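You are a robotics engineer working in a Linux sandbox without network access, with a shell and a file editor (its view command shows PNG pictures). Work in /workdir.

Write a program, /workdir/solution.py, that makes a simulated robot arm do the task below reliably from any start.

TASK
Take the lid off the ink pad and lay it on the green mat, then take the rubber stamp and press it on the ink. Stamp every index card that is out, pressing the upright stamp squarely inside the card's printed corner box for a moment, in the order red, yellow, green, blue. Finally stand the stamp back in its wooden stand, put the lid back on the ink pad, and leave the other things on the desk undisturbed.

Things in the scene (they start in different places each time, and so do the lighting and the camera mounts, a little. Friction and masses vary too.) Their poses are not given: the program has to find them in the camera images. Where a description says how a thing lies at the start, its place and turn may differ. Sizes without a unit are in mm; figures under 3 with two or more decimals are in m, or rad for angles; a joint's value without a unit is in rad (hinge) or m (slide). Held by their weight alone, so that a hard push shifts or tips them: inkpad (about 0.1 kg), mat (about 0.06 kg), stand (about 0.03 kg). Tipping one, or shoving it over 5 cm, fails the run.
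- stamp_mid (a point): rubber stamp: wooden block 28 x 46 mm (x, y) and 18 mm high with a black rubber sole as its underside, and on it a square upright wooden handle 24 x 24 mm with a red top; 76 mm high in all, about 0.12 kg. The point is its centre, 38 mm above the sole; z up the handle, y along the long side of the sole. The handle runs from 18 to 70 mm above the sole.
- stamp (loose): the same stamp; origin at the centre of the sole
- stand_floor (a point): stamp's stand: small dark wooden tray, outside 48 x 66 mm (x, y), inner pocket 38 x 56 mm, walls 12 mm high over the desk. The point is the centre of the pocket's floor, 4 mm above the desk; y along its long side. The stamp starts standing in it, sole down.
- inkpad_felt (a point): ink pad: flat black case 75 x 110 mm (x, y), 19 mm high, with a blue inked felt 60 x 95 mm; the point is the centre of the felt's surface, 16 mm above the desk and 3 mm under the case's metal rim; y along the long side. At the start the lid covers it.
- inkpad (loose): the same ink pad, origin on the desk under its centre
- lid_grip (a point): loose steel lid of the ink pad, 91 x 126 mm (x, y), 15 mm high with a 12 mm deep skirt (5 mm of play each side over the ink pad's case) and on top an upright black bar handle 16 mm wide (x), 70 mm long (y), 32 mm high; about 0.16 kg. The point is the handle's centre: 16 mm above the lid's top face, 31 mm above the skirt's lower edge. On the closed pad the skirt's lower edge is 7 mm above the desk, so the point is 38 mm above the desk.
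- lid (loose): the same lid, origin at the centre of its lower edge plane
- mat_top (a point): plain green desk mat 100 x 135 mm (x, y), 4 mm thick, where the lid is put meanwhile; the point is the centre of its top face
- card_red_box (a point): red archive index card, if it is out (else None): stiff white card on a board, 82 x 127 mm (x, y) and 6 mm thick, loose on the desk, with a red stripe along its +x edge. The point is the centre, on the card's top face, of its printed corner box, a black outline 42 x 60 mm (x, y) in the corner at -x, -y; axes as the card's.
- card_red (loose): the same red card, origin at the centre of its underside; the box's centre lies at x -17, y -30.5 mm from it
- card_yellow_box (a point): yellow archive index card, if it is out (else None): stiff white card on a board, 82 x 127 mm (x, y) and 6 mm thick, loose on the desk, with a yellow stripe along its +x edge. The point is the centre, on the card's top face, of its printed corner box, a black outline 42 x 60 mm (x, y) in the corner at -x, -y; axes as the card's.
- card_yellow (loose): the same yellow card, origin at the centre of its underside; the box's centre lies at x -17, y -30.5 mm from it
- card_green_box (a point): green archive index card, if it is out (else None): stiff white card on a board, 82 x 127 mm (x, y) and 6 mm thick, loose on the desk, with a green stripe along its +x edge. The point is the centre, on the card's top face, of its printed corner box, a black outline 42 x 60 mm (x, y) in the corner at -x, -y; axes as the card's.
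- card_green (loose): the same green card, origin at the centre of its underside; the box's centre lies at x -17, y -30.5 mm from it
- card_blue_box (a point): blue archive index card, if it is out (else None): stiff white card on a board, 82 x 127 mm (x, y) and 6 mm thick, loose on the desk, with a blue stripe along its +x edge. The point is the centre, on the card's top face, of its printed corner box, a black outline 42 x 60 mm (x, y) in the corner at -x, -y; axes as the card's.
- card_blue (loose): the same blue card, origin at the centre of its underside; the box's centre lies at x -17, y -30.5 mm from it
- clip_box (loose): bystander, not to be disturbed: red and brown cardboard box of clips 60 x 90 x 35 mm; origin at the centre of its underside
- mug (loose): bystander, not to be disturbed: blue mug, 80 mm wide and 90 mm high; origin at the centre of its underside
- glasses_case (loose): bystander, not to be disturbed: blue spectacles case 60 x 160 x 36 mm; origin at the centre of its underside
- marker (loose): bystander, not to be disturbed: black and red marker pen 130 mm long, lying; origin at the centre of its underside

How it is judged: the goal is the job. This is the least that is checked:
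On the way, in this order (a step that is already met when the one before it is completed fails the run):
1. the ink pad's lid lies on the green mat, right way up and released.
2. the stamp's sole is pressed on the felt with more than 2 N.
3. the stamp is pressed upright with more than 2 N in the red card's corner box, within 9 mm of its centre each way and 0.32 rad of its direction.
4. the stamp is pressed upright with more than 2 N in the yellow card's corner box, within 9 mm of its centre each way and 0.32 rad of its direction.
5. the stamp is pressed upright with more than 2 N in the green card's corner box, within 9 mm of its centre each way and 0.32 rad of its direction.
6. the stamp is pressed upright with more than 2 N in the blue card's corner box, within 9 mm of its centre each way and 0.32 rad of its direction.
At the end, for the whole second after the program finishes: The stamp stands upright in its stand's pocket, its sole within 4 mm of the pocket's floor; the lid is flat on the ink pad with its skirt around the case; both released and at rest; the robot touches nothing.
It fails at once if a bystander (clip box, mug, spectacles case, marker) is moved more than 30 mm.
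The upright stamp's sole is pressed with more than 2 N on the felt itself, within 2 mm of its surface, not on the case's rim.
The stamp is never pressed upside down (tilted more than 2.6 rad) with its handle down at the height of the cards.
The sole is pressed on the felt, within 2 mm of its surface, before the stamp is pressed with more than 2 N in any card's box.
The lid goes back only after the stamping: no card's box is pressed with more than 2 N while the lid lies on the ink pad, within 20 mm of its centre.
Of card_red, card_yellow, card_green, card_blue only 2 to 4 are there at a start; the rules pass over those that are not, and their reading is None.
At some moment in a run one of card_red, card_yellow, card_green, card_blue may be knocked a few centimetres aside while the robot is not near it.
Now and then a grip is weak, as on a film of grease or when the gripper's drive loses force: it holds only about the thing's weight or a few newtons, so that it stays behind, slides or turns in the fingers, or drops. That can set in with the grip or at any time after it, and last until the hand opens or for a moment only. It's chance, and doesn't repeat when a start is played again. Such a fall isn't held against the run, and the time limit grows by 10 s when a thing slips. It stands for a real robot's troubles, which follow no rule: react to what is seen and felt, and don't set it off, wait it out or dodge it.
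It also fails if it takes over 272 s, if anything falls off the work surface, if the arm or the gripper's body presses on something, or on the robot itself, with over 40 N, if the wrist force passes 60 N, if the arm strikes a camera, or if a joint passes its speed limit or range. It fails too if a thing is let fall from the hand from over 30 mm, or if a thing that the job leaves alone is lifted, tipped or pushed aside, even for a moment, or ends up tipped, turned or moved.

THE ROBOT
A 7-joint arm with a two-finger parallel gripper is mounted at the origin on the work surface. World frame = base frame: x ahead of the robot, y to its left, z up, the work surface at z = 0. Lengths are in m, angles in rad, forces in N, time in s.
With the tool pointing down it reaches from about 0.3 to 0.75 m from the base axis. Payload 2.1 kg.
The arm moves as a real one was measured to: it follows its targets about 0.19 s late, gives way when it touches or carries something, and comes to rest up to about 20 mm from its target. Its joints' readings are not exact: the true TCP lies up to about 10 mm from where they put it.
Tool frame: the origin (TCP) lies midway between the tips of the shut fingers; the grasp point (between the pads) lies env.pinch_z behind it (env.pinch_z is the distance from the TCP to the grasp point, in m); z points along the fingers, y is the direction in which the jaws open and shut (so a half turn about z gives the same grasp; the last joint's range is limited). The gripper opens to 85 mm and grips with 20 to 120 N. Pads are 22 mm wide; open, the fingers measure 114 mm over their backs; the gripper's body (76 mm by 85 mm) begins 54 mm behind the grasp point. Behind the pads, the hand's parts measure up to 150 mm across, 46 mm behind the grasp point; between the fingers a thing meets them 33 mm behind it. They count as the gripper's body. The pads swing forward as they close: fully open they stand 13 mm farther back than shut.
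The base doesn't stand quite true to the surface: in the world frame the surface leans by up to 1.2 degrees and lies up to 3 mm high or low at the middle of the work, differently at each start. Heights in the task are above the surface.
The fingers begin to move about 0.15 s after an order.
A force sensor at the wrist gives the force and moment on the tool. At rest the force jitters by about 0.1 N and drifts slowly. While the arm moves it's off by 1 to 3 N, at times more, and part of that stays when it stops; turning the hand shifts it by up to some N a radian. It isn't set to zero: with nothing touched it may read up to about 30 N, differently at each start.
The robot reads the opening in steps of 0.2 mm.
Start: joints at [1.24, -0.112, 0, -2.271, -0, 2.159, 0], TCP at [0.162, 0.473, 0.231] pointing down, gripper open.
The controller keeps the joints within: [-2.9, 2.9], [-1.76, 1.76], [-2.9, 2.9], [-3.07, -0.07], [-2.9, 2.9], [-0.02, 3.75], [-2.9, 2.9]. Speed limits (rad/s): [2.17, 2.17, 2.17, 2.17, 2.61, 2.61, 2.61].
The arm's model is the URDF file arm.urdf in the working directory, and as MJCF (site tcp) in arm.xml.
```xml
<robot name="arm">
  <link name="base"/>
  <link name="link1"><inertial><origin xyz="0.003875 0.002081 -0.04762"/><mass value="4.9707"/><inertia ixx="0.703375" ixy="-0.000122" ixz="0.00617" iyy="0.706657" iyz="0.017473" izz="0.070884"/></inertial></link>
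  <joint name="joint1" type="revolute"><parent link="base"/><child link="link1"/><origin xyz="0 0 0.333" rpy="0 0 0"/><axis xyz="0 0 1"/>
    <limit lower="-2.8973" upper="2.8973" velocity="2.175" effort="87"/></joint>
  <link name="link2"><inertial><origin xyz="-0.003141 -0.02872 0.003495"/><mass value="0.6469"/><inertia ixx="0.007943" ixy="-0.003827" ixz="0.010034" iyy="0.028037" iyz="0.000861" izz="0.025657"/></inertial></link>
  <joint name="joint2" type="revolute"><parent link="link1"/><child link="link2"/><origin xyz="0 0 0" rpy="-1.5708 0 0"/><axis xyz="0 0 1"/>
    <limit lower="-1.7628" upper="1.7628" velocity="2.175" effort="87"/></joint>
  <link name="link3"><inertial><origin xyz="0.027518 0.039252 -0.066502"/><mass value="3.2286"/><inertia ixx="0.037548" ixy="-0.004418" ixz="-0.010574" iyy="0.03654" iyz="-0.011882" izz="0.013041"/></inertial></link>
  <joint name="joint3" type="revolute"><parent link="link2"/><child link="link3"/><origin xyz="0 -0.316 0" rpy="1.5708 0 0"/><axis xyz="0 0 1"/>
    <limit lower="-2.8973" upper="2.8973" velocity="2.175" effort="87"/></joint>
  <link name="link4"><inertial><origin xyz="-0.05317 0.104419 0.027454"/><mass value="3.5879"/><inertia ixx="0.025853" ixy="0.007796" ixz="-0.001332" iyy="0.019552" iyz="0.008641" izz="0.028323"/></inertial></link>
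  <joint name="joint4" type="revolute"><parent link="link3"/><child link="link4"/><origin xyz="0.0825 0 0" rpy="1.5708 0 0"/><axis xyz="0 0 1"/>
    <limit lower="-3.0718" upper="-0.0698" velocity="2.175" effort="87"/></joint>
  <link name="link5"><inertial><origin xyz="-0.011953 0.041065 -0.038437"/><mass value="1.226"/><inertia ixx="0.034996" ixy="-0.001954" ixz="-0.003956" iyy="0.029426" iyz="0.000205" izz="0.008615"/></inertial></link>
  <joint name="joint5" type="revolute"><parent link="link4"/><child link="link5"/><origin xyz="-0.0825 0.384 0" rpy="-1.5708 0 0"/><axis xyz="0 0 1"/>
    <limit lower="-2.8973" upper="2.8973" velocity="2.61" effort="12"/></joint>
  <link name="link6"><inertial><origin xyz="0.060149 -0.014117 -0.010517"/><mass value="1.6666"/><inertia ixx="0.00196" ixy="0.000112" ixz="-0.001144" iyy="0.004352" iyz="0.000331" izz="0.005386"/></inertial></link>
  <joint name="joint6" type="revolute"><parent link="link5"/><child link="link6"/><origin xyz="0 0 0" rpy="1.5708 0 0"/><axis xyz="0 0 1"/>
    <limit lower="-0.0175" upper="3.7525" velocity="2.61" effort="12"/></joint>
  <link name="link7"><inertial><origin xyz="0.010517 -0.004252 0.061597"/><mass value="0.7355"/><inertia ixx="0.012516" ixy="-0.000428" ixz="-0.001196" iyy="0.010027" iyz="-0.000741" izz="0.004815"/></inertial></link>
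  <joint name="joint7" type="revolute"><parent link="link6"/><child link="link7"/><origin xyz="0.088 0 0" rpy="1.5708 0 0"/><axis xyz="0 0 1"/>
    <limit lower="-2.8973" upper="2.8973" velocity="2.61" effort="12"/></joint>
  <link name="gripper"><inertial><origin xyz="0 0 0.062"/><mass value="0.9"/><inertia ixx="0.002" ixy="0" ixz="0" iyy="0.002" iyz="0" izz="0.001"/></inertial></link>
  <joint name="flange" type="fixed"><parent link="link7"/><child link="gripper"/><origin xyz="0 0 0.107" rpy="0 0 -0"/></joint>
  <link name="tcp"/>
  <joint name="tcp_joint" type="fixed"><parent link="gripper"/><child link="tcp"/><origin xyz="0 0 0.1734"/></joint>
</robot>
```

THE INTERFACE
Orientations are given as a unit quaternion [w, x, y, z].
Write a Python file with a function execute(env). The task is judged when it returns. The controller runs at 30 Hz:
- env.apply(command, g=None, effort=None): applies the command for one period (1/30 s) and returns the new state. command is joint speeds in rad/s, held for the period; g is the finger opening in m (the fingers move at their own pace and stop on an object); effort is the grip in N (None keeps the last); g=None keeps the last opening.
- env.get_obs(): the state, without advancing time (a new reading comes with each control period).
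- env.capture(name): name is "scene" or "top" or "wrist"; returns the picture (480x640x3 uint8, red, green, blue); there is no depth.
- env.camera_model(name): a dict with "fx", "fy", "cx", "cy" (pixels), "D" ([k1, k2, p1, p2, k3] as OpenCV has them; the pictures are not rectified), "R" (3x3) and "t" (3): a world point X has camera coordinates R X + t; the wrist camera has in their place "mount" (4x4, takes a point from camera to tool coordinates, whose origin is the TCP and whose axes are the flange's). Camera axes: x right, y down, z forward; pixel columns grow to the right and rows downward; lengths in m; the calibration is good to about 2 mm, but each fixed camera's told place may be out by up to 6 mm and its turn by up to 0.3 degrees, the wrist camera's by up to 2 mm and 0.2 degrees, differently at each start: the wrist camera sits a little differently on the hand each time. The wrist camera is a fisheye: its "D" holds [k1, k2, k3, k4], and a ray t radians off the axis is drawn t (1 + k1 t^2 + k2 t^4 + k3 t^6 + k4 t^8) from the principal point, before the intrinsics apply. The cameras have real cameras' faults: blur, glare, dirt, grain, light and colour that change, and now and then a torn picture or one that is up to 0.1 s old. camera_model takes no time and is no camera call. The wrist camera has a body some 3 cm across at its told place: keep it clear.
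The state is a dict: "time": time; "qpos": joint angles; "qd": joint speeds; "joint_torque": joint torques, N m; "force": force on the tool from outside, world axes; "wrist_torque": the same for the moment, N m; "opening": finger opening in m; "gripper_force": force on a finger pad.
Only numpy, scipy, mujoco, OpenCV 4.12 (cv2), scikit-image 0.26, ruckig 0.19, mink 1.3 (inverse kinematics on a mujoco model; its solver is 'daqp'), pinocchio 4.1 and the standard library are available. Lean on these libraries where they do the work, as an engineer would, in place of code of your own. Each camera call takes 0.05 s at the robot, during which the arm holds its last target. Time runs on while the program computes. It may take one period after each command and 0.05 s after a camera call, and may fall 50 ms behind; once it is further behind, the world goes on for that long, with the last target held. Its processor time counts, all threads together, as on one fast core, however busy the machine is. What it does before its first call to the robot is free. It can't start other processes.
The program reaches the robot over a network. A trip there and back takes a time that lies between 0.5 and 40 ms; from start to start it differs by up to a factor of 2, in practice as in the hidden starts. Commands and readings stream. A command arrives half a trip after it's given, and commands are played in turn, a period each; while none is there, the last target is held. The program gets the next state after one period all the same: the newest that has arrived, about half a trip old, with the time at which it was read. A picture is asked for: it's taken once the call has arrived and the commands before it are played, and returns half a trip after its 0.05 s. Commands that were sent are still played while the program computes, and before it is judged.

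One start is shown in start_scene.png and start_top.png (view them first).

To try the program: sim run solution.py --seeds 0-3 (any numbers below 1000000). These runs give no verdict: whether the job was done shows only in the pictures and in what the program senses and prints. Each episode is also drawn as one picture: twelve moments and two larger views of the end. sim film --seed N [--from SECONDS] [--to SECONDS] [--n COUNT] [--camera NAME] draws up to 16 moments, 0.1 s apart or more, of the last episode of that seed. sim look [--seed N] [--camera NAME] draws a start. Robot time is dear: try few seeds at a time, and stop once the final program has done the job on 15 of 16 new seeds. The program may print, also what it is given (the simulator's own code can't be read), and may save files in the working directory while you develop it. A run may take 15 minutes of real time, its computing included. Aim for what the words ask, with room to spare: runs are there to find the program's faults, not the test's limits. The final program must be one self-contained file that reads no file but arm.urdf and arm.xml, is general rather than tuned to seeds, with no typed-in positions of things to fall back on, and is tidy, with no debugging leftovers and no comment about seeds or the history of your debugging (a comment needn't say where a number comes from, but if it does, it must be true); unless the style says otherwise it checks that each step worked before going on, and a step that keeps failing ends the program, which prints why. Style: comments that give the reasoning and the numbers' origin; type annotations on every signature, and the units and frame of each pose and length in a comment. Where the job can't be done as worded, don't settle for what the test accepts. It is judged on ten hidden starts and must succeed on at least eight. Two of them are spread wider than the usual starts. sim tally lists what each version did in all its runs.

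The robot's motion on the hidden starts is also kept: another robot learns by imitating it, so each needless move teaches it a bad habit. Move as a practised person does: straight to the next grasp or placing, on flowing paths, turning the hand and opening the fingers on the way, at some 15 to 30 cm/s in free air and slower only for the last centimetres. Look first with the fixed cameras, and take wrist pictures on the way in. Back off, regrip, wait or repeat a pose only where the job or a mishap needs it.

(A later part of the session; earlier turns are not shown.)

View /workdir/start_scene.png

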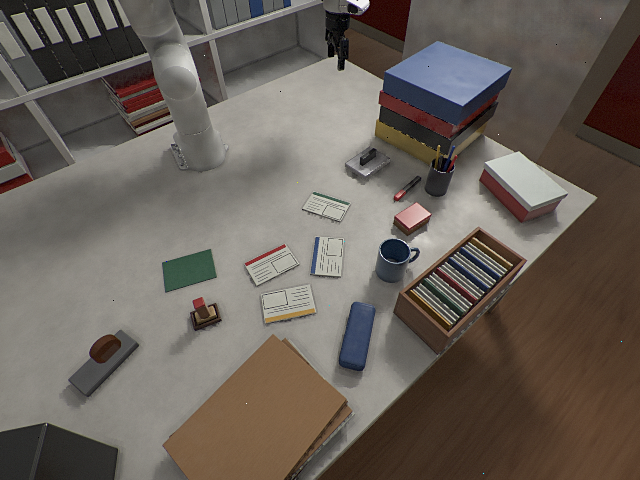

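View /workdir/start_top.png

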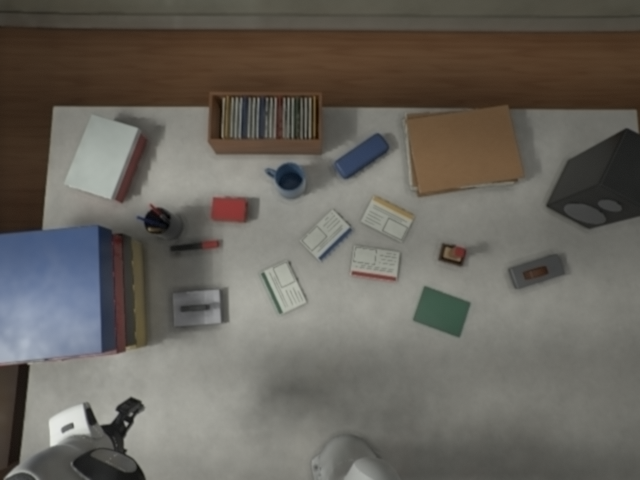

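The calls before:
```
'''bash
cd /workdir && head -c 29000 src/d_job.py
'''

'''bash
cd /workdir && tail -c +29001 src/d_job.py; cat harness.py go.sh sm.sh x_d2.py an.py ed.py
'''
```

```text
# ----------------------------------------------------------------------------------------- map

@dataclass
class Taught:
    """Where the hand was, holding a thing that rested in its place. The readings are off, but
    they repeat to a fraction of a mm, so going back there is surer than any picture."""
    at: Array  # Tool coordinates by the readings.
    held: Array  # The thing's pose in the tool frame.


@dataclass(eq=False)
class Thing:
    """A thing on the desk and what is known of its pose."""
    name: str
    shape: Shape  # As the wrist camera is to seek it.
    pose: Array  # World frame.
    landmark: bool = False  # Easy to see in any light, and so a guide to its neighbours.
    taught: Taught | None = None  # How to take it again, or to put its load back on it.
    width: float = 0.0  # m across its handle, if it has one.
    grasp_height: float = 0.0  # m from its origin up to the grasp point.

    @property
    def top(self) -> float:
        """Height (m, world frame) of its highest corner."""
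        return float(self.corners(self.pose)[:, 2].max())

    def corners(self, pose: Array) -> Array:
        """Corners (m) of its parts, were it at that pose, in the pose's parent frame."""
        return transform(pose, np.array([corner for limits in zip(self.shape.low, self.shape.high)
                                         for corner in product(*zip(*limits))]))


# Standard deviations of a pose: x, y, z in m, then turns about x, y, z in rad.
SHARED = np.array([0.007, 0.007, 0.003, 0.012, 0.012, 0.005])  # Top camera's error, desk's lean.
APART = np.array([0.0025, 0.0025, 0.0004, 0.002, 0.002, 0.03])  # One thing against the others.
SEATED = np.array([0.001, 0.001, 0.0003, 0.002, 0.002, 0.015])  # Lid on pad, stamp in stand.
LOST = np.array([0.008, 0.008, 0.005, 0.06, 0.06, 0.1])  # Found again by the fixed cameras.
SHOVED = np.array([0.006, 0.006, 0.002, 0.006, 0.006, 0.07])  # Pushed along the desk.
IN_HAND = np.array([0.0025, 0.001, 0.002, 0.005, 0.015, 0.005])  # The load, in tool axes.
MOUNT = np.array([0.001, 0.001, 0.001, 0.002, 0.002, 0.002])  # The wrist camera on the hand.
JOINT_OFFSETS = np.array([0.01, 0.01, 0.01, 0.01, 0.015, 0.015, 0.025])  # rad, of the readings.


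def carried(lever: Array) -> Array:
    """Matrix that takes a body's nudge to that of a point of it which lies lever (m) further on."""
    matrix = np.eye(6)
    matrix[:3, 3:] = np.cross(np.eye(3), lever).T
    return matrix


class DeskMap:
    """A Kalman filter over the things' poses and the errors of the arm and its camera.

    Its state: 7 offsets of the joint readings, the wrist camera's mount, the age of the current
    picture, and a pose for each thing. Because the errors are shared, the sight of a card also
    places the lid or the stamp next to it. That matters in very dark or very bright wrist
    pictures, where those two hardly show and a wide search would settle on their shadows."""
    AGE = 13

    def __init__(self, things: Sequence[Thing], pairs: Sequence[tuple[Thing, Thing]], arm: Arm) -> None:
        """In each of the pairs, the first thing sits on the second."""
        self.things, self.arm, self.kinematics = list(things), arm, arm.kinematics
        self.offsets, self.age = np.zeros(7), 0.0  # rad to add to the readings; s.
        self.mount = np.array(arm.wrist["mount"])  # The camera's pose in the tool frame.
        self.joints, self.speed = arm.obs["qpos"], np.zeros(7)  # At the current picture.
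        self.covariance = np.diag(np.r_[JOINT_OFFSETS, MOUNT, 0.0, np.tile(APART, len(things))] ** 2)
        for upper, lower in ((self.rows(a), self.rows(b)) for a, b in pairs):
            self.covariance[upper, lower] = self.covariance[lower, upper] = np.diag(APART ** 2)
            self.covariance[lower, lower] += np.diag(SEATED ** 2)
        self.loosen(np.mean([thing.pose[:3, 3] for thing in things], 0), SHARED)

    def rows(self, thing: Thing) -> slice:
        """The thing's place in the state."""
        first = self.AGE + 1 + 6 * self.things.index(thing)
        return slice(first, first + 6)

    def loosen(self, centre: Array, spread: Array) -> None:
        """Allow that all things have moved as one body, by spread (m, rad) about centre (m, world)."""
        lever = np.zeros((len(self.covariance), 6))
        for thing in self.things:
            lever[self.rows(thing)] = carried(thing.pose[:3, 3] - centre)
        self.covariance += (lever * spread ** 2) @ lever.T

    def put(self, thing: Thing, pose: Array, spread: Array) -> None:
        """Give a thing a new pose (world frame), good to spread (m, rad)."""
        rows, thing.pose = self.rows(thing), pose
        self.covariance[rows] = self.covariance[:, rows] = 0
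        self.covariance[rows, rows] = np.diag(spread ** 2)

    @property
    def tool(self) -> Array:
        """Where the tool truly is (world frame)."""
        return self.kinematics.forward(self.arm.obs["qpos"] + self.offsets)

    def as_read(self, tool: Array, near_yaw: float) -> Array:
        """The tool coordinates that the readings must show for a true tool pose (world frame).
        This becomes exact as the hand gets there."""
        return coordinates(nudged(tool, -self.kinematics.jacobian(self.arm.plan[-1][1]) @ self.offsets), near_yaw)

    def new_picture(self, joints: Array, speed: Array) -> None:
        """Prepare for a wrist picture taken at those readings (rad) and speeds (rad/s)."""
        tool = self.kinematics.forward(joints)
        # Offsets will not explain all, so what was learnt in one place fades a little elsewhere.
        fade = 0.004 * norm(tool[:3, 3] - self.kinematics.forward(self.joints)[:3, 3]) + 0.0002
        self.loosen(tool[:3, 3], np.full(6, fade))
        self.joints, self.speed, self.age = joints, speed, 0.0
        self.covariance[self.AGE] = self.covariance[:, self.AGE] = 0
        self.covariance[self.AGE, self.AGE] = 0.025 ** 2  # Mostly fresh, now and then 0.1 s old.

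    def camera(self) -> Array:
        """The wrist camera's pose (world frame) at the current picture."""
        return self.kinematics.forward(self.joints + self.offsets - self.age * self.speed) @ self.mount

    def sensitivity(self, thing: Thing) -> Array:
        """How errors of the state shift the thing's apparent pose in the current picture."""
        tool, model = self.kinematics.forward(self.joints), np.zeros((6, len(self.covariance)))
        model[:, :7] = -carried(thing.pose[:3, 3] - tool[:3, 3]) @ self.kinematics.jacobian(self.joints)
        model[:, 7:13] = -carried(thing.pose[:3, 3] - (tool @ self.mount)[:3, 3]) @ np.kron(np.eye(2), tool[:3, :3])
        model[:, self.AGE] = -model[:, :7] @ self.speed
        model[:, self.rows(thing)] = np.eye(6)
        return model

    def doubt(self, thing: Thing) -> float:
        """Standard deviation (m) of the thing's place, sideways, as against the hand."""
        model = self.sensitivity(thing)[:2]
        model[:, self.AGE] = 0
        return float(np.sqrt(np.linalg.eigvalsh(model @ self.covariance @ model.T).max()))

    def sight(self, thing: Thing, view: View, needed: float) -> float:
        """Seek a thing in the current picture and update the map, if the fit has the support needed.

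        Returns how far (m) it was, sideways, from where it was expected; inf if not made out."""
        view, model = replace(view, pose=self.camera()), self.sensitivity(thing)
        expected = model @ self.covariance @ model.T
        spread = np.sqrt(np.diag(expected) + np.array([0.002, 0.002, 0.002, 0.015, 0.015, 0.015]) ** 2)
        fit = fit_shape(thing.shape, thing.pose, view, spread)
        # Range comes from apparent size, which blur and glare bias; shadows bias a solid's outline.
        ray = np.r_[thing.pose[:3, 3] - view.pose[:3, 3], 0, 0, 0]
        noise = 0.006 ** 2 * np.outer(ray, ray) + np.diag([(0.003 * norm(ray)) ** 2] * 3 + [0.008 ** 2] * 2 + [0.004 ** 2])
        noise = noise * (1 if thing.shape in CARDS.values() else 6) + np.linalg.inv(fit.information + np.diag((10 * spread) ** -2))
        surprise, weight = difference(fit.pose, thing.pose), np.linalg.inv(expected + noise)
        LOG('look', thing, fit, view, view.pose @ np.linalg.inv(self.mount), self.kinematics.jacobian(self.joints) @ self.speed, thing.pose, surprise @ weight @ surprise, spread)
        if fit.support < needed or surprise @ weight @ surprise > 30:
            return np.inf
        gain = self.covariance @ model.T @ weight
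        correction = gain @ surprise
        self.covariance -= gain @ model @ self.covariance
        self.covariance = (self.covariance + self.covariance.T) / 2
        self.offsets = self.offsets + correction[:7]
        self.mount, self.age = nudged(self.mount, correction[7:13]), self.age + correction[self.AGE]
        for other in self.things:
            other.pose = nudged(other.pose, correction[self.rows(other)])
        return norm(surprise[:2])


# ----------------------------------------------------------------------------------------- job

class GripLost(Exception):
    """The thing has left the fingers, or never got between them."""


class StayedBehind(Exception):
    """The grip gave way before the thing had left its place."""


class OutOfSight(Exception):
    """The wrist camera cannot find a card."""


TRIES = 5  # At any one step.
TOUCH_SPEED = 0.03  # m/s over the last centimetre.
PRESS, SET_DOWN = 8.0, 6.0  # N; the task asks for 2, and the sensor may be off by 3 after a move.
FINGER_ROOM = 0.028  # m by which the fingers open wider than a handle.
HALF_TURN = turn("z", np.pi)


def within_reach(xy: Array) -> Array:
    """The nearest point (m, world frame) that the hand reaches with ease."""
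    return unit(xy) * np.clip(norm(xy), 0.33, 0.70)


class Job:
    """The whole task, step by step."""

    def __init__(self, env: Any) -> None:
        kinematics = Kinematics()
        for patch in (*STRIPE.values(), MAT_FACE, LID_BAR, LID_FACE, STAND_FACE, STAMP_TOP, STAMP_SIDE, MUG_MOUTH):
            patch_filters(patch, DESK.shape)  # Computing is free until the first call to the robot.
        self.arm = Arm(env, kinematics)
        self.pinch = env.pinch_z
        self.start = self.arm.aim.copy()  # Tool coordinates; from here the arm hides nothing.
        self.home_yaw = self.start[3]  # rad; the hand's yaw keeps near this one.
        self.load: Thing | None = None
        self.held = np.eye(4)  # The load's pose in the tool frame.
        self.taken_at: Array | None = None  # Tool coordinates of the grasp, until the load is away.
        self.slipping = False  # The grip has been weak since the load last touched down.
        self.exact_grip = True  # The load sits in the fingers just as when it left its seat.
        self.drops = 0
        self.studied: set[Thing] = set()  # Seats that were measured afresh after a miss.
        self.free_height = 0.0  # m; the TCP rises to this before it moves sideways.
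        self.survey_desk()

    # -- seeing

    def survey_desk(self) -> None:
        """Find everything, before the arm moves."""
        for _ in range(TRIES):
            survey = Survey([self.arm.fixed_view("top"), self.arm.fixed_view("scene")], DESK)
            lid, mat, stamp = find_lid(survey), find_mat(survey), find_parked_stamp(survey)
            # In trial pictures real cards had a support of 0.47 or more, other things 0.29 at most.
            cards = {colour: fit for colour in COLOURS if (fit := find_card(survey, colour)).support > 0.37}
            if min(lid.support, stamp.support) > 0.5 and mat.support > 0.3 and len(cards) >= 2:
                break
        else:
            raise JobFailed("the fixed cameras do not show the lid, the mat, the stamp and two cards")
        pad_pose, mat_pose, stand_pose, *card_poses = agreed_poses([lid, mat, stamp, *cards.values()])
        self.pad, self.stand = Thing("ink pad", PAD, pad_pose), Thing("stand", STAND, stand_pose)
        self.mat = Thing("mat", MAT, mat_pose, landmark=True)
        self.cards = {Thing(f"{colour} card", CARDS[colour], pose, landmark=True): colour
                      for colour, pose in zip(cards, card_poses)}
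        # The fingertips stop 6 mm above the lid's plate; the stamp's top stays 10 mm from the palm.
        self.lid = Thing("lid", LID_CLOSE, pad_pose @ LID_ON_PAD, width=0.016, grasp_height=0.040)
        self.stamp = Thing("stamp", PARKED_STAMP, stand_pose @ STAMP_IN_STAND, width=0.024, grasp_height=0.053)
        self.map = DeskMap([self.lid, self.stamp, self.pad, self.stand, self.mat, *self.cards],
                           [(self.lid, self.pad), (self.stamp, self.stand)], self.arm)
        self.seat = {self.lid: self.pad, self.stamp: self.stand}  # Where each belongs.
        self.unmoved = set(self.seat)  # Those still on their seats as at the start.
        # The spectacles case is blue too; taking it for a mug only raises a path a little.
        self.mugs = [place[:2, 3] for place in survey.candidates({MUG_MOUTH: 0.075}, 6, 0.3)]
        self.first_survey = survey

    def picture(self) -> View:
        """A wrist picture with the hand and its load masked out; the load is checked in it."""
        image, joints, speed = self.arm.wrist_picture()
        self.map.new_picture(joints, speed)
        tool = np.linalg.inv(self.map.mount)  # In the camera's frame.
        view = View(image, self.arm.wrist, self.map.camera(), [(tool, *hand_boxes(self.arm.obs["opening"]))])
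        if self.load:
            self.check_hold(replace(view, pose=self.map.mount))
            view.screens.append((tool @ self.held, self.load.shape.low - 0.002, self.load.shape.high + 0.002))
        return view

    def check_hold(self, view: View) -> None:
        """Refine where the load sits along the pads; the view is placed in the tool frame."""
        fit = fit_shape(self.load.shape, self.held, view, IN_HAND)
        LOG('held', self.load, fit, replace(view, screens=list(view.screens)), np.eye(4), np.zeros(6), self.held, fit.evidence, np.zeros(6))
        if fit.support > 0.45 and fit.evidence > 30:
            self.held[0, 3] += 0.4 * (fit.pose[0, 3] - self.held[0, 3])

    def look(self, thing: Thing) -> bool:
        """Take a wrist picture on the way to a thing; true if its pose is now known well enough."""
        view = self.picture()
        if self.map.doubt(thing) > 0.002 and thing not in self.cards:
            guides = [other for other in self.map.things if other.landmark and other is not thing
                      and len(outline(other.shape, other.pose, view).points) > 35]
            for guide in sorted(guides, key=lambda other: norm(other.pose[:3, 3] - thing.pose[:3, 3]))[:3]:
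                self.map.sight(guide, view, 0.55)
        near = norm(thing.pose[:2, 3] - self.map.tool[:2, 3]) < 0.12
        surprise = self.map.sight(thing, view, 0.5 if thing.landmark else 0.35) if near or thing.landmark else np.inf
        if thing in self.cards:  # A card may have been knocked, so only the sight of it will do.
            in_view = len(outline(thing.shape, thing.pose, view).points) > 50
            if surprise == np.inf and in_view and self.refind_card(thing, view):
                surprise = self.map.sight(thing, view, 0.5)
            return surprise < 0.005
        if thing is self.mat:  # The lid hides it from above, but here a few mm do not matter.
            return self.map.doubt(thing) < 0.005
        return self.map.doubt(thing) < 0.0025 and not 0.004 < surprise < np.inf

    def refind_card(self, card: Thing, view: View) -> bool:
        """Search a wrist picture for a card that is not where it was."""
        fit = find_card(Survey([view], Grid(card.pose[:2, 3], (80, 80))), self.cards[card])
        LOG('refind', fit.support, difference(fit.pose, card.pose))
        if fit.support > 0.55:
            self.move_card(card, fit.pose)
        return fit.support > 0.55

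    def move_card(self, card: Thing, pose: Array) -> None:
        """Take note that a card has slid over the desk to about that pose (world frame)."""
        slide = np.linalg.inv(card.pose) @ pose
        self.map.put(card, card.pose @ pose_at((*slide[:2, 3], 0), yaw_of(slide)), SHOVED)

    def on_desk(self, xy: Array, yaw: float = 0.0) -> Array:
        """Pose (world frame) of something standing on the desk at xy (m), turned by yaw (rad)."""
        desk = self.mat.pose
        local = transform(np.linalg.inv(desk), np.r_[xy, desk[2, 3]])
        return desk @ pose_at((*local[:2], 0), yaw - yaw_of(desk))

    # -- moving

    def step(self, target: Array, sink: float | None = None, touching: bool = False) -> None:
        """Arm.step, while feeling for the load."""
        self.arm.step(target, sink, touching)
        if self.load is None:
            return
        empty, weak = self.empty(), not self.gripping()
        if weak and not self.slipping: LOG('WEAK', self.arm.obs["gripper_force"])
        if weak:
            self.slipping, self.exact_grip = True, False
        if (empty or weak) and self.taken_at is not None:
            raise StayedBehind
        if empty:
            raise GripLost

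    def empty(self) -> bool:
        """Whether the fingers have closed further than the load's handle would let them."""
        return self.arm.obs["opening"] < self.load.width - 0.004

    def gripping(self) -> bool:
        """Whether the pads press about as hard as they were told to."""
        return self.arm.obs["gripper_force"] > 0.5 * self.arm.effort

    def move_to(self, target: Array) -> None:
        """Go to tool coordinates in free air, gaining height first."""
        deadline = self.arm.obs["time"] + 10
        while norm(self.arm.aim - target) > 0.002 and self.arm.obs["time"] < deadline:
            low = self.arm.aim[2] < min(self.free_height, target[2] - 0.005)
            self.step(np.r_[self.arm.aim[:2], target[2], self.arm.aim[3:]] if low else target)

    def hurdles(self, start: Array, end: Array) -> list[tuple[float, float, float]]:
        """What the hand must clear between two points (x, y; m, world frame): the distances to go
        (m) between which it is over each, and the TCP height (m, by the readings) needed there."""
        desk = max(self.on_desk(start)[2, 3], self.on_desk(end)[2, 3])
        radius, lift = 0.05, 0.018 + self.arm.tool[2, 3] - self.map.tool[2, 3]  # Of the fingers; margin.
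        if self.load:
            corners = self.load.corners(tool_pose(np.r_[0, 0, 0, self.arm.aim[3:]]) @ self.held)
            radius, lift = max(radius, np.linalg.norm(corners[:, :2], axis=1).max()), lift - corners[:, 2].min()
        obstacles = [(mug, 0.06, desk + 0.09) for mug in self.mugs]  # 60 mm takes in its handle.
        obstacles += [(thing.pose[:2, 3], 0.035, thing.top) for thing in (self.lid, self.stamp) if thing is not self.load]
        way, length = unit(start - end), norm(end - start)
        hurdles = [(np.inf, -np.inf, desk + 0.036 + lift)]  # The clip box or the case may be anywhere.
        for centre, size, height in obstacles:
            to_go = (centre - end) @ way
            room = (size + radius) ** 2 - norm(centre - end - to_go * way) ** 2
            if room > 0 and max(-0.04, -np.sqrt(room)) < to_go < length + min(0.04, np.sqrt(room)):
                hurdles.append((to_go + np.sqrt(room), to_go - np.sqrt(room), height + lift))
        return hurdles

    def approach(self, thing: Thing | None, goal: Callable[[], Array], gate: float) -> None:
        """Rise, travel and come down over a goal in one arc, looking at the thing on the way in.

        goal gives the tool coordinates by the latest estimate. The TCP stays gate (m) above it
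        until it is in line and the thing's pose is sure; the arm is left still sinking."""
        arm, start, deadline = self.arm, self.arm.aim.copy(), self.arm.obs["time"] + 15
        hurdles = self.hurdles(start[:2], goal()[:2])
        looks = [0.08, 0.012] if thing else []  # Distances to go (m) at which to take a picture.
        if thing and self.map.doubt(thing) > 0.004:
            looks.insert(0, 0.18)
        sure, last_look, extra_looks, leaving, peak = thing is None, -np.inf, 0, True, start[2]
        while arm.obs["time"] < deadline:
            target = goal() + np.r_[0, 0, gate, 0, 0, 0]
            to_go = norm(target[:2] - arm.aim[:2])
            away = max(to_go, 0.1 * np.abs(target[3:] - arm.aim[3:]).max())  # A turn counts too.
            rise = self.free_height
            if away > 0.03:  # Hold the height over what lies ahead; from above it, glide down.
                ahead = [(begin, height) for begin, end, height in hurdles if to_go > end]
                cruise = max(target[2] + 0.015, *(height for _, height in ahead))
                cruise += 0.015 * (self.load is not None and not self.gripping())  # It may slide lower.
                peak = max(peak, min(cruise, arm.aim[2]))
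                target[2] = max(cruise, min(peak, cruise + 0.45 * (away - 0.05)))
                # Sideways motion starts so gently that the hand gains 35 mm before it gets anywhere.
                rise = max(rise, *(height - 0.035 for begin, height in ahead if begin > to_go - 0.05))
            leaving = leaving and arm.aim[2] < rise
            if leaving:
                self.step(np.r_[start[:2], max(target[2], rise + 0.015), start[3:]])
                continue
            self.taken_at = None
            if (away < looks[0] if looks else not sure) and arm.obs["time"] > last_look + 0.15:
                extra_looks += not looks
                looks = [distance for distance in looks[1:] if distance < away or distance == looks[-1]]
                sure, last_look = self.look(thing), arm.obs["time"]
                if extra_looks >= 2 and not sure:
                    if thing in self.cards:
                        raise OutOfSight(thing)
                    sure = True  # The map's estimate stands; touch will tell if it was wrong.
            if not looks and sure and away < 0.008:
                return
            self.step(target)
        raise JobFailed("the arm does not get to where it is sent")

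    def sink_onto(self, target: Array, rim: float, force: float, dwell: float) -> float:
        """Go down until the load has borne on something with force (N) for dwell (s).

        target is where contact is due (tool coordinates); an edge may be met rim (m) higher.
        Returns by how much (m) contact came above the target, or -inf if it never came."""
        arm, zero, pressed, speed = self.arm, None, 0.0, TOUCH_SPEED
        heights, deadline = deque([np.inf], 3), arm.obs["time"] + 6
        while pressed < dwell:
            gap, tool = arm.aim[2] - target[2] - rim - 0.005, arm.tool
            # The sensor has no zero, so it is taken just before contact is due.
            if zero is None and (gap < 0 or arm.forces[-1] > np.median(arm.forces) + 5):
                zero = np.median(arm.forces)
            push = 0.0 if zero is None else arm.forces[-1] - zero
            if zero is None:
                sink = min(np.sqrt(speed ** 2 + 0.4 * gap), 0.12)  # Braking at 0.2 m/s^2.
            else:
                sink = np.clip(speed * (1 - push / force), -0.01, speed)
            if rim and 0 < tool[2, 3] - target[2] - rim < 0.008 and norm(tool[:2, 3] - target[:2]) > 0.003:
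                sink = min(sink, 0.01)  # Let it come into line before it meets the rim.
            # Motion alone can fake some newtons, so the hand must also have stopped.
            heights.append(tool[2, 3])
            pressed = pressed + PERIOD if push > 0.6 * force and np.ptp(heights) < 0.0008 else 0.0
            if arm.aim[2] < target[2] - 0.04 or arm.obs["time"] > deadline:
                break
            self.step(target, sink, push > 2)
        tool = arm.tool
        LOG('touch', push, tool[:3, 3] - target[:3])
        arm.stop_at(tool[2, 3])  # This lets go of the force.
        return tool[2, 3] - target[2] if pressed >= dwell else -np.inf

    def handier(self, tool_of: Callable[[Array], Array], thrift: float) -> tuple[Array, float]:
        """Of no turn and a half turn of the thing, the one that suits the hand, and the hand's yaw
        (rad). tool_of gives the tool pose (world frame) for either. The yaw keeps near the home
        yaw, so that a place is always visited alike, and by thrift near the present one."""
        options = []
        for spin in (np.eye(4), HALF_TURN):
            tool = tool_of(spin)
            bearing = np.arctan2(tool[1, 3], tool[0, 3])
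            yaw = coordinates(tool, bearing)[3]  # Joint 7 is at about bearing - yaw.
            cost = abs(yaw - self.home_yaw) + thrift * abs(yaw - self.arm.aim[3]) + 100 * (abs(yaw - bearing) > 2.7)
            options.append((cost, spin, yaw))
        return min(options, key=lambda option: option[0])[1:]

    # -- handling

    def lower(self, target: Array, reach: float) -> None:
        """Go down to tool coordinates, gently over the last reach (m); if something is in the
        way, stop short and raise the target to match. With a load, stop if it slips out."""
        arm, zero, blocked = self.arm, np.median(self.arm.forces), 0
        while arm.aim[2] > target[2] + 0.002 and blocked < 2 and not (self.load and self.empty()):
            arm.step(target, climb=min(np.sqrt(0.07 ** 2 + 0.5 * max(arm.aim[2] - target[2] - reach, 0)), CLIMB))
            blocked = blocked + 1 if arm.forces[-1] > zero + 8 else 0
        if arm.aim[2] > target[2] + 0.002 or blocked >= 2:
            target[2] = arm.tool[2, 3] + 0.001
            arm.stop_at(target[2])
            LOG('blocked')

    def grasp(self, thing: Thing, grasp: Array, yaw: float) -> None:
        """Close the fingers on a thing; grasp is the tool's pose in its frame, yaw (rad) about the
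        hand's yaw there."""
        arm, taught = self.arm, thing.taught

        def goal() -> Array:
            """The tool coordinates for the grasp."""
            return self.map.as_read(thing.pose @ grasp, yaw) if taught is None else taught.at.copy()

        arm.opening = thing.width + FINGER_ROOM
        reach = thing.top - (thing.pose @ grasp)[2, 3]  # How far the fingertips go down past its top.
        self.approach(thing if taught is None else None, goal, reach + 0.003)
        target = goal()
        self.lower(target, reach)
        deadline = arm.obs["time"] + 0.4
        while norm(arm.tool[:2, 3] - target[:2]) > 0.002 and arm.obs["time"] < deadline:
            arm.step(target)
        arm.opening, deadline = 0.0, arm.obs["time"] + 0.8  # They start late enough for the last mm.
        while not self.gripping() and arm.obs["time"] < deadline:
            arm.step(target)
        LOG('grip', thing, arm.obs, (arm.tool[:3, 3] - target[:3]))
        self.load, self.slipping, self.taken_at = thing, False, coordinates(arm.tool, target[3])
        if abs(arm.obs["opening"] - thing.width) > 0.004:
            raise GripLost
        # The jaws square the thing up and centre it; along them it stays where it was.
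        if taught is None:
            self.held, found = np.linalg.inv(grasp), np.linalg.inv(self.map.tool) @ thing.pose
        else:
            self.held, found = taught.held.copy(), np.linalg.inv(arm.tool) @ tool_pose(taught.at) @ taught.held
        self.held[[0, 2], 3] = found[[0, 2], 3]
        self.exact_grip = thing in self.unmoved or taught is not None
        self.free_height = arm.aim[2] + 0.022  # Clear of the stand's wall or the pad's case.
        if not self.gripping():
            raise StayedBehind

    def pick(self, thing: Thing) -> None:
        """Take an upright thing by its handle, with its long side along the pads."""
        grasp = pose_at((0, 0, thing.grasp_height - self.pinch), np.pi / 2) @ POINT_DOWN
        spin, yaw = self.handier(lambda spin: thing.pose @ spin @ grasp, 0.0)
        self.grasp(thing, spin @ grasp, yaw)
        if thing in self.unmoved:
            self.seat[thing].taught = Taught(self.taken_at, self.held)
            if thing is self.lid:
                self.home_yaw = self.taken_at[3]
        if thing is self.stamp:
            has_fallen, thing.shape = thing.shape is STAMP and self.drops > 0, STAMP
            if has_fallen:
                self.check_facing()

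    def check_facing(self) -> None:
        """Lift the stamp and see which way its block lies: from afar a quarter turn hardly shows."""
        self.move_to(self.arm.aim + np.r_[0, 0, 0.06, 0, 0, 0])
        self.taken_at, self.free_height = None, -np.inf
        options, evidence = [self.held, self.held @ turn("z", np.pi / 2)], np.zeros(2)
        for _ in range(2):
            view = self.picture()
            view = replace(view, pose=self.map.mount, screens=view.screens[:1])
            evidence += [fit_shape(STAMP_BLOCK, held, view, IN_HAND).evidence for held in options]
        LOG('facing', evidence / 1e3)
        self.held = options[evidence.argmax()]

    def open_fingers(self) -> None:
```

```text
        """Let go of the load where the hand is."""
        arm, wide = self.arm, self.load.width + 0.005
        self.load, self.taken_at, arm.opening = None, None, self.load.width + FINGER_ROOM
        target, deadline = arm.aim.copy(), arm.obs["time"] + 1
        while arm.obs["opening"] < wide and arm.obs["time"] < deadline:
            arm.step(target)

    def release(self, trusted: bool) -> None:
        """Let go of the load and note where it is; if the grip is trusted, also how to take it again."""
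        arm, thing = self.arm, self.load
        thing.taught = Taught(coordinates(arm.tool, arm.aim[3]), self.held) if trusted else None
        self.map.put(thing, self.map.tool @ self.held, APART if trusted else 0.5 * LOST)
        self.open_fingers()
        self.free_height = thing.top + arm.tool[2, 3] - self.map.tool[2, 3]

    def bring(self, thing: Thing, seat: Array, rim: float, force: float, dwell: float,
              taught: Taught | None = None) -> tuple[float, float]:
        """Carry the load to its seat (a pose in the thing's frame), or back to where it was taught,
        and bear down as in sink_onto.

        Returns by how much (m) it came to rest above the seat, and how far (m) to the side."""
        def tool_of(spin: Array) -> Array:
            """The tool pose (world frame) that seats the load."""
            return thing.pose @ seat @ spin @ np.linalg.inv(self.held)

        spin, yaw = self.handier(tool_of, 1.5 if thing in self.cards else 0.0)

        def goal() -> Array:
            """The same as tool coordinates."""
            if taught is None:
                return self.map.as_read(tool_of(spin), yaw)
            return coordinates(tool_pose(taught.at) @ taught.held @ np.linalg.inv(self.held), taught.at[3])

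        self.approach(thing if taught is None else None, goal, rim + 0.012)
        self.unmoved.discard(self.load)
        target = goal()
        above = self.sink_onto(target, rim + 0.02 * self.slipping, force, dwell)
        self.free_height = self.arm.aim[2] + rim + 0.005
        return above, norm(self.arm.tool[:2, 3] - target[:2])

    # -- mishaps

    def view_from_aside(self, thing: Thing) -> None:
        """Measure afresh a thing that the load hides from above."""
        aim = self.arm.aim
        shift = 0.1 * np.array([np.cos(aim[3]), np.sin(aim[3])])  # The camera looks behind the hand.
        self.free_height = aim[2] + 0.06
        self.move_to(np.r_[within_reach(aim[:2] + shift), aim[2] + 0.1, aim[3:]])
        thing.taught = None
        self.map.put(thing, thing.pose, SHOVED)
        for _ in range(3):
            self.look(thing)

    def search(self, name: str, find: Callable[[Survey], Fit]) -> Array:
        """The pose (world frame) of something lost: first from all cameras with the hand raised
        where it is, then from the fixed ones with the arm out of their way."""
        aim, self.free_height = self.arm.aim, 0.14
        for attempt in range(TRIES):
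            self.move_to(self.start if attempt else np.r_[aim[:2], 0.2, aim[3], 0, 0])
            views = [] if attempt else [self.picture()]
            fit = find(Survey([*views, self.arm.fixed_view("top"), self.arm.fixed_view("scene")], DESK))
            LOG('search', name, fit.support, [round(f.support, 2) for f in fit.each], fit.pose[:3, 3], fit.pose[:3, 2])
            if any(one.support > 0.65 - 0.05 * attempt for one in fit.each):
                return fit.pose
        raise JobFailed(f"the {name} is nowhere to be seen")

    def refind(self, thing: Thing) -> None:
        """Locate a thing that the fingers have lost."""
        self.load, self.taken_at, self.arm.opening = None, None, thing.width + FINGER_ROOM
        self.unmoved.discard(thing)
        pose = self.search(thing.name, find_fallen_lid if thing is self.lid else self.find_stamp)
        self.map.put(thing, pose, LOST)
        thing.taught = self.seat[thing].taught = None
        for other in (self.lid, self.stamp, self.pad, self.stand):  # It may have shoved what it fell on.
            if other is not thing and norm(other.pose[:2, 3] - pose[:2, 3]) < 0.12:
                other.taught = None
                self.map.put(other, other.pose, SHOVED)

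    def find_stamp(self, survey: Survey) -> Fit:
        """The stamp, wherever it is; in the stand it looks different."""
        parked = survey.best_fit(PARKED_STAMP, [self.stand.pose @ STAMP_IN_STAND], ON_DESK)
        in_stand = any(fit.support > 0.72 for fit in parked.each)
        self.stamp.shape = PARKED_STAMP if in_stand else STAMP
        return parked if in_stand else find_fallen_stamp(survey)

    def stand_up(self) -> None:
        """Set a lying stamp on its sole: take it with the hand leaning towards the handle's end,
        turn it a quarter turn about the jaws' axis, and put it down leaning the other way."""
        arm, stamp = self.arm, self.stamp
        grasp, yaw, spot = self.plan_stand_up()
        self.grasp(stamp, grasp, yaw)
        self.taken_at, self.free_height = None, 0.12
        self.move_to(np.r_[arm.aim[:2], 0.13, arm.aim[3:]])
        self.picture()

        def goal() -> Array:
            """The tool coordinates with the stamp standing on the spot."""
            return self.map.as_read(spot[0] @ np.linalg.inv(self.held), spot[1])

        self.move_to(np.r_[goal()[:2], 0.13, goal()[3:]])
        self.picture()
        self.sink_onto(goal(), 0.008, SET_DOWN, 0.1)
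        self.release(False)
        self.move_to(np.r_[arm.aim[:2], 0.13, arm.aim[3:]])

    def plan_stand_up(self) -> tuple[Array, float, tuple[Array, float]]:
        """A way to stand the stamp up that the arm can follow: the grasp and yaw as Job.grasp takes
        them, and the stamp's pose (world frame) on a bare spot with the hand's yaw (rad) there."""
        arm, stamp = self.arm, self.stamp
        radius = np.linalg.norm(DESK.xy, axis=2)
        free = (self.first_survey.bare_desk() > 0.05) & (radius > 0.38) & (radius < 0.55)
        for thing in self.map.things:
            if thing is not stamp:
                free &= np.linalg.norm(DESK.xy - thing.pose[:2, 3], axis=2) > 0.12
        if not free.any():
            raise JobFailed("there is no bare spot on which to stand the fallen stamp")
        spots = DESK.xy[free]
        xy = spots[np.linalg.norm(spots - stamp.pose[:2, 3], axis=1).argmin()]
        bearing = np.arctan2(xy[1], xy[0])
        # A negative swing leaves the wrist camera on top of the hand when the stamp is put down.
        for swing in np.radians([-55, 45, -65, 55, -75, -40]):
            grasps = [pose_at((0, 0, 0.05), quarter * np.pi / 2) @ POINT_DOWN @ turn("y", swing)
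                      @ pose_at((0, 0, self.pinch)) for quarter in range(4)]
            tool = min((stamp.pose @ grasp for grasp in grasps), key=lambda pose: pose[2, 2])
            # The pads are 22 mm wide; their lower corner stays 4 mm above what the stamp lies on.
            tool[2, 3] = stamp.corners(stamp.pose)[:, 2].min() + 0.004 + 0.011 * abs(tool[2, 0])
            grasp = np.linalg.inv(stamp.pose) @ tool
            taking = coordinates(tool, np.arctan2(tool[1, 3], tool[0, 3]))
            # The hand lies towards the middle of the desk and the base, away from the mug.
            for side, slant in product((-np.sign(bearing), np.sign(bearing)), (2.0, 1.6)):
                upright = self.on_desk(xy, bearing + side * slant - np.arctan2(-grasp[1, 2], -grasp[0, 2]))
                putting = coordinates(upright @ grasp, bearing)
                over = [np.r_[values[:2], 0.13, values[3:]] for values in (taking, putting)]
                if arm.kinematics.can_follow([arm.aim, over[0], taking, over[0], over[1], putting], arm.plan[-1][1]):
                    LOG('plan', swing, side, slant, taking, putting)
                    return grasp, taking[3], (upright, putting[3])
        raise JobFailed("the arm cannot reach the fallen stamp in a way that would stand it up")

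    def with_load(self, thing: Thing, steps: Sequence[tuple[str, Callable[[], bool]]]) -> None:
        """Do named steps with a thing in hand, taking it up again whenever it is lost or let go.
        A step returns whether it worked."""
        for name, attempt in steps:
            for _ in range(TRIES):
                try:
                    if self.load is None:
                        if thing is self.stamp and tilt_of(thing.pose) > 0.9:
                            self.stand_up()
                        self.pick(thing)
                    if attempt():
                        break
                    print(f"Could not {name} at {self.arm.obs['time']:.1f} s; trying again.")
                except StayedBehind:
                    print(f"The grip on the {thing.name} is weak at {self.arm.obs['time']:.1f} s; gripping anew.")
                    self.start_over()
                except GripLost:
                    print(f"Lost the {thing.name} at {self.arm.obs['time']:.1f} s; looking for it.")
                    self.drops += 1
                    self.refind(thing)
                except OutOfSight as hidden:
                    card = hidden.args[0]
                    pose = self.search(card.name, lambda survey: find_card(survey, self.cards[card]))
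                    self.move_card(card, pose)
            else:
                raise JobFailed(f"could not {name} in {TRIES} tries")

    def start_over(self) -> None:
        """Leave the load where it was taken, ready for a new grip."""
        thing, taken_at = self.load, self.taken_at
        self.arm.stop_at(self.arm.tool[2, 3])
        self.lower(taken_at.copy(), 0.05)
        self.open_fingers()
        thing.taught, self.free_height = Taught(taken_at, self.held), -np.inf

    # -- the task

    def press(self, thing: Thing, seat: Array, rim: float) -> bool:
        """Press the stamp on its seat (a pose in the thing's frame), which has a rim (m) around it."""
        above, aside = self.bring(thing, seat, rim, PRESS, 0.3)
        if not self.gripping() or not -0.007 < above < 0.011:
            # It has slid too far in the fingers, or they are still weak, which lasts until they
            # open. Here the stamp can stand by itself while they take hold anew.
            self.held = nudged(self.held, np.r_[0, 0, np.clip(above, -0.012, 0.035), 0, 0, 0])
            self.release(False)
            return False
        if self.slipping:  # It slid for a moment and is firm again, a little lower in the fingers.
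            self.held, self.slipping = nudged(self.held, np.r_[0, 0, above, 0, 0, 0]), False
        else:  # The same grip, its height now known by touch.
            self.held[2, 3] += 0.6 * above
        return aside < 0.004

    def lay_lid_aside(self) -> bool:
        """Put the lid down on the mat."""
        above, aside = self.bring(self.mat, LID_ON_MAT, 0.0, SET_DOWN, 0.06)
        if aside > 0.008 or (above > 0.012 and not self.slipping):
            self.view_from_aside(self.mat)
            return False
        self.held[2, 3] += 0.6 * np.clip(above, -0.007, 0.007) * (not self.slipping)
        self.release(not self.slipping and above > -0.007)
        self.mat.landmark = False
        return True

    def put_back(self, seat: Thing, pose: Array, rim: float) -> bool:
        """Leave the load at its pose in the seat's frame, down inside a rim (m)."""
        load = self.load
        above, _ = self.bring(seat, pose, rim, SET_DOWN, 0.06, seat.taught)
        # The height tells whether it is in, unless it has just slid in the fingers.
        seated = abs(above) < (0.55 if self.exact_grip else 0.45) * rim and not self.slipping
        if above > 0.7 * rim and not self.slipping and seat not in self.studied:
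            self.studied.add(seat)
            self.view_from_aside(seat)
            return False
        self.release(False)
        return seated or self.is_back(load)

    def is_back(self, thing: Thing) -> bool:
        """Whether a thing that the hand has let go is seen to be in its seat."""
        if thing is self.stamp:
            self.refind(thing)
            return thing.shape is PARKED_STAMP
        self.move_to(np.r_[self.arm.aim[:2], self.free_height + 0.04, self.arm.aim[3:]])
        self.map.put(thing, thing.pose, LOST)
        for _ in range(2):
            self.look(thing)
        lie = np.linalg.inv(self.pad.pose) @ thing.pose
        LOG('lie', tilt_of(lie), lie[:3, 3])
        if tilt_of(lie) < 0.06 and norm(lie[:2, 3]) < 0.015:  # On the rim it leans by 0.1 rad or more.
            return True
        self.pad.taught = None
        self.studied.discard(self.pad)
        return False

    def run(self) -> None:
        """Do the task."""
        park = ("stand the stamp in its stand", partial(self.put_back, self.stand, STAMP_IN_STAND, 0.008))
        self.with_load(self.lid, [("lay the lid on the mat", self.lay_lid_aside)])
        self.with_load(self.stamp, [
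            ("ink the stamp", partial(self.press, self.pad, STAMP_ON_FELT, 0.003)),
            *[(f"stamp the {card.name}", partial(self.press, card, STAMP_IN_BOX, 0.0)) for card in self.cards], park])
        drops = self.drops
        self.with_load(self.lid, [("put the lid on the ink pad", partial(self.put_back, self.pad, LID_ON_PAD, 0.012))])
        if self.drops > drops and not self.is_back(self.stamp):  # The falling lid may have hit it.
            self.with_load(self.stamp, [park])
        self.move_to(np.r_[self.arm.aim[:2], max(self.arm.aim[2], self.free_height + 0.035), self.arm.aim[3:]])


def execute(env: Any) -> None:
    """Do the job, or print why it could not be done."""
    try:
        Job(env).run()
    except JobFailed as reason:
        print(f"Stopped: {reason}.")

# ---- dev harness
import pickle, os, traceback, time as _t, copy as _c
np.set_printoptions(linewidth=220,suppress=True,precision=1)
EV=[];TR=[];_J=[None]
def LOG(kind,*a):
    t=_J[0].t
    if kind in('look','held'):
        th,fit,view,tool,vel,prior,chi,sp=a
        EV.append(dict(kind=kind,t=t,name=th.name,parked=th.shape is PARKED_STAMP,pose=fit.pose,sup=fit.support,sp=sp,shape=[k for k in('LID_CLOSE','PARKED_STAMP','STAMP','MAT','PAD','STAND') if globals()[k] is th.shape],raw=_J[0].last,cam=view.pose,screens=list(view.screens),tool=tool,vel=vel,prior=prior.copy()))
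        d=difference(np.linalg.inv(tool)@fit.pose,prior) if kind=='held' else difference(fit.pose,prior)
        print('%.2f'%t,kind,th.name,'%.2f'%fit.support,(d*1e3).round(1).tolist(),'chi %.0f sp %.1f v %.0f'%(chi,sp[:2].max()*1e3,norm(vel[:2])*1e3))
    elif kind=='grip': print('%.2f'%t,kind,a[0].name,a[1]['opening'],a[1]['gripper_force'],a[2]*1e3)
    else: print('%.2f'%t,kind,*[x*1e3 if isinstance(x,np.ndarray) else x for x in a])
class Rec:
    def __init__(s,e): s.e=e;s.t=0;s.pinch_z=e.pinch_z;s.last=None;s.pics=[]
    def get_obs(s): o=s.e.get_obs();s.t=o['time'];return o
    def camera_model(s,n): return s.e.camera_model(n)
    def capture(s,n):
        a=s.e.get_obs();im=s.e.capture(n);s.last=(n,a,im,s.e.get_obs());s.pics.append(s.last);return im
    def apply(s,c,g=None,effort=None):
        o=s.e.apply(c,g,effort);s.t=o['time'];TR.append(dict(o,g=g,sent=_A[0].sent.copy(),aim=_A[0].aim.copy()));return o
_A=[None];_i=Arm.__init__
def _init(s,*a): _A[0]=s;_i(s,*a)
Arm.__init__=_init
_ex=execute
def execute(env):
    r=_J[0]=Rec(env)
    try: _ex(r)
    except Exception: print(traceback.format_exc())
    k='%d'%(abs(r.pics[0][1]['force'][0])*1e6);print('KEY',k)
    pickle.dump(dict(ev=EV,tr=TR,pics=r.pics,cams={n:env.camera_model(n) for n in('top','scene','wrist')}),open('runs/k%s.pkl'%k,'wb'))
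_b=Job.bring
def _bring(self,thing,seat,*a):
    r=_b(self,thing,seat,*a)
    if thing in self.cards:
        im=_J[0].capture('wrist');self.arm.obs=_J[0].get_obs();ti=np.linalg.inv(self.map.mount)
        v=View(np.float32(im),self.arm.wrist,self.map.mount,[(ti,*hand_boxes(.024))]);sp=np.array([.003,.003,.003,.02,.02,.02])
        h=fit_shape(STAMP,self.held,v,sp*.5);v.screens.append((ti@self.held,STAMP.low-.002,STAMP.high+.002))
        c=fit_shape(thing.shape,np.linalg.inv(self.map.tool)@thing.pose,v,sp);rel=np.linalg.inv(c.pose@seat)@h.pose
        print('%.2f TRUTH %s sup %.2f %.2f xyz'%(_J[0].t,thing.name,c.support,h.support),rel[:3,3]*1e3,'yaw %.3f tilt %.3f'%((yaw_of(rel)+np.pi/2)%np.pi-np.pi/2,tilt_of(rel)))
    return r
Job.bring=_bring
_r=Job.run
def _run0(self):
    _r(self);print('DONE');_J[0].capture('scene');_J[0].capture('wrist');_J[0].capture('top')
Job.run=_run0
#!/bin/bash
# usage: go.sh seeds [extra harness]
mkdir -p runs; cat src/[a-d]_*.py harness.py $2 > dev.py
sim run dev.py --seeds $1 > last.txt 2>&1
python - <<'P'
import re,os
t=open('last.txt').read()
for b in re.split(r'(?m)^(?=seed \d+: )',t):
    s=re.match(r'seed (\d+)',b);k=re.search(r'KEY (\d+)',b)
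    if s and k: os.rename(f'runs/k{k[1]}.pkl',f'runs/{s[1]}.pkl');open(f'runs/{s[1]}.txt','w').write(b)
P
grep -vE ' (look|held) |KEY|printed|drawn' last.txt | sed -E 's/([0-9]\.[0-9]{3})[0-9]+/\1/g; s/\(forces.*limit\)//' | cut -c1-170

# inject a drop: the fingers are forced open for a moment during a carry
DROPS={3:1.2,7:1.0}
_ap=Rec.apply;_st=dict(on=None,n=0,arm=None)
_apch=Job.approach
def _approach(self,thing,goal,gate):
    if self.load is not None:
        _st['n']+=1
        if _st['n'] in DROPS: _st['arm']=_J[0].t+DROPS[_st['n']]
    return _apch(self,thing,goal,gate)
Job.approach=_approach
def _apply(s,c,g=None,effort=None):
    if _st['arm'] and s.t>_st['arm']: _st['on']=s.t;_st['arm']=None;print('%.2f INJECT'%s.t)
    if _st['on'] and s.t<_st['on']+.16: g=.05
    return _ap(s,c,g,effort)
Rec.apply=_apply
import sys,pickle,time
exec(''.join(open(f'src/{f}.py').read() for f in('a_head','b_vision','c_arm','d_job')))
np.set_printoptions(linewidth=200,suppress=True,precision=2)
def shp(e):
    n=e['name']
    if 'card' in n: return CARDS[n.split()[0]]
    return globals()[e['shape'][0]]
def vw(R,e): return View(np.float32(e['raw'][2]),R['cams']['wrist'],e['cam'],e['screens'])
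def tile(R,es,box=(170,110,490,350),s=1.5,gain=1):
    x0,y0,x1,y1=box;im=es[0]['raw'][2]
    if gain: im=np.uint8(255*(im/255.)**(0.4 if im.mean()<60 else 1))
    im=cv2.resize(im[y0:y1,x0:x1],None,fx=s,fy=s,interpolation=cv2.INTER_CUBIC)
    for i,e in enumerate(es):
        v=vw(R,e);o=outline(shp(e),e['pose'],v)
        for p in v.project(transform(e['pose'],o.points)): cv2.circle(im,(int(round((p[0]-x0+.5)*s-.5)),int(round((p[1]-y0+.5)*s-.5))),1,(0,255,0) if e['kind']=='held' else (255,0,255),-1)
        cv2.putText(im,'%.1f %s %.2f'%(e['t'],e['name'],e['sup']),(3,14+15*i),0,.5,(0,170,255),2)
    return im
def sheet(o,n=4,f='pics/a.png'):
    while len(o)%n: o.append(o[0]*0)
    cv2.imwrite(f,np.vstack([np.hstack(o[i:i+n]) for i in range(0,len(o),n)])[...,::-1])
def load(s): return pickle.load(open(f'runs/{s}.pkl','rb'))
def at(R,t):
    t=min((e['t'] for e in R['ev']),key=lambda u:abs(u-t));return [e for e in R['ev'] if e['t']==t]
def plot(series,f='pics/b.png',t0=0,t1=1e9,W=1900,H=170):
    o=[]
    for name,t,ys in series:
        im=np.full((H,W,3),255,np.uint8);m=(t>=t0)&(t<=t1);t=t[m];ys=np.array(ys).reshape(len(m),-1)[m];lo,hi=ys.min(),ys.max()+1e-9
        X=lambda u:(u-t[0])/(t[-1]-t[0])*(W-1);Y=lambda v:(H-5)-(v-lo)/(hi-lo)*(H-10)
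        for k in range(int(t[0])+1,int(t[-1])+1): cv2.line(im,(int(X(k)),0),(int(X(k)),H),(220,)*3);cv2.putText(im,str(k),(int(X(k)),H-3),0,.35,(90,)*3)
        cv2.line(im,(0,int(Y(0))),(W,int(Y(0))),(180,)*3)
        for y,c in zip(ys.T,[(0,0,220),(0,150,0),(220,0,0),(0,0,0)]): cv2.polylines(im,[np.int32(np.c_[X(t),Y(y)])],False,c,1,cv2.LINE_AA)
        cv2.putText(im,'%s [%.3g, %.3g]'%(name,lo,hi),(3,14),0,.5,(0,0,0));im[-1]=0;o.append(im)
    cv2.imwrite(f,np.vstack(o))
def motion(R,**k):
    K=Kinematics();T=R['tr'];t=np.array([o['time'] for o in T]);P=np.array([K.forward(o['qpos'])[:3,3] for o in T])*1e3;A=np.array([o['aim'] for o in T])
    V=np.array([(K.forward(o['qpos']+.01*o['qd'])[:3,3]*1e3-p)*100 for o,p in zip(T,P)]);F=np.array([o['force'] for o in T])
    plot([('z',t,np.c_[P[:,2],A[:,2]*1e3]),('vxy,vz',t,np.c_[np.linalg.norm(V[:,:2],axis=1),V[:,2]]),('err',t,P-np.array([np.interp(t-.11,t,a) for a in A.T[:3]]).T*1e3),('F',t,F-F[0]),('open,gf',t,[(o['opening']*1e3,o['gripper_force']) for o in T]),('yaw,pitch',t,A[:,3:])],**k)
class Ed:
    def __init__(s,p): s.p=p;s.s=open(p).read()
    def rep(s,a,b):
        assert a in s.s,a
        s.s=s.s.replace(a,b)
    def cut(s,a,b,new):
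        i=s.s.index(a);j=s.s.index(b,i);s.s=s.s[:i]+new+s.s[j:]
    def save(s): open(s.p,'w').write(s.s)
```

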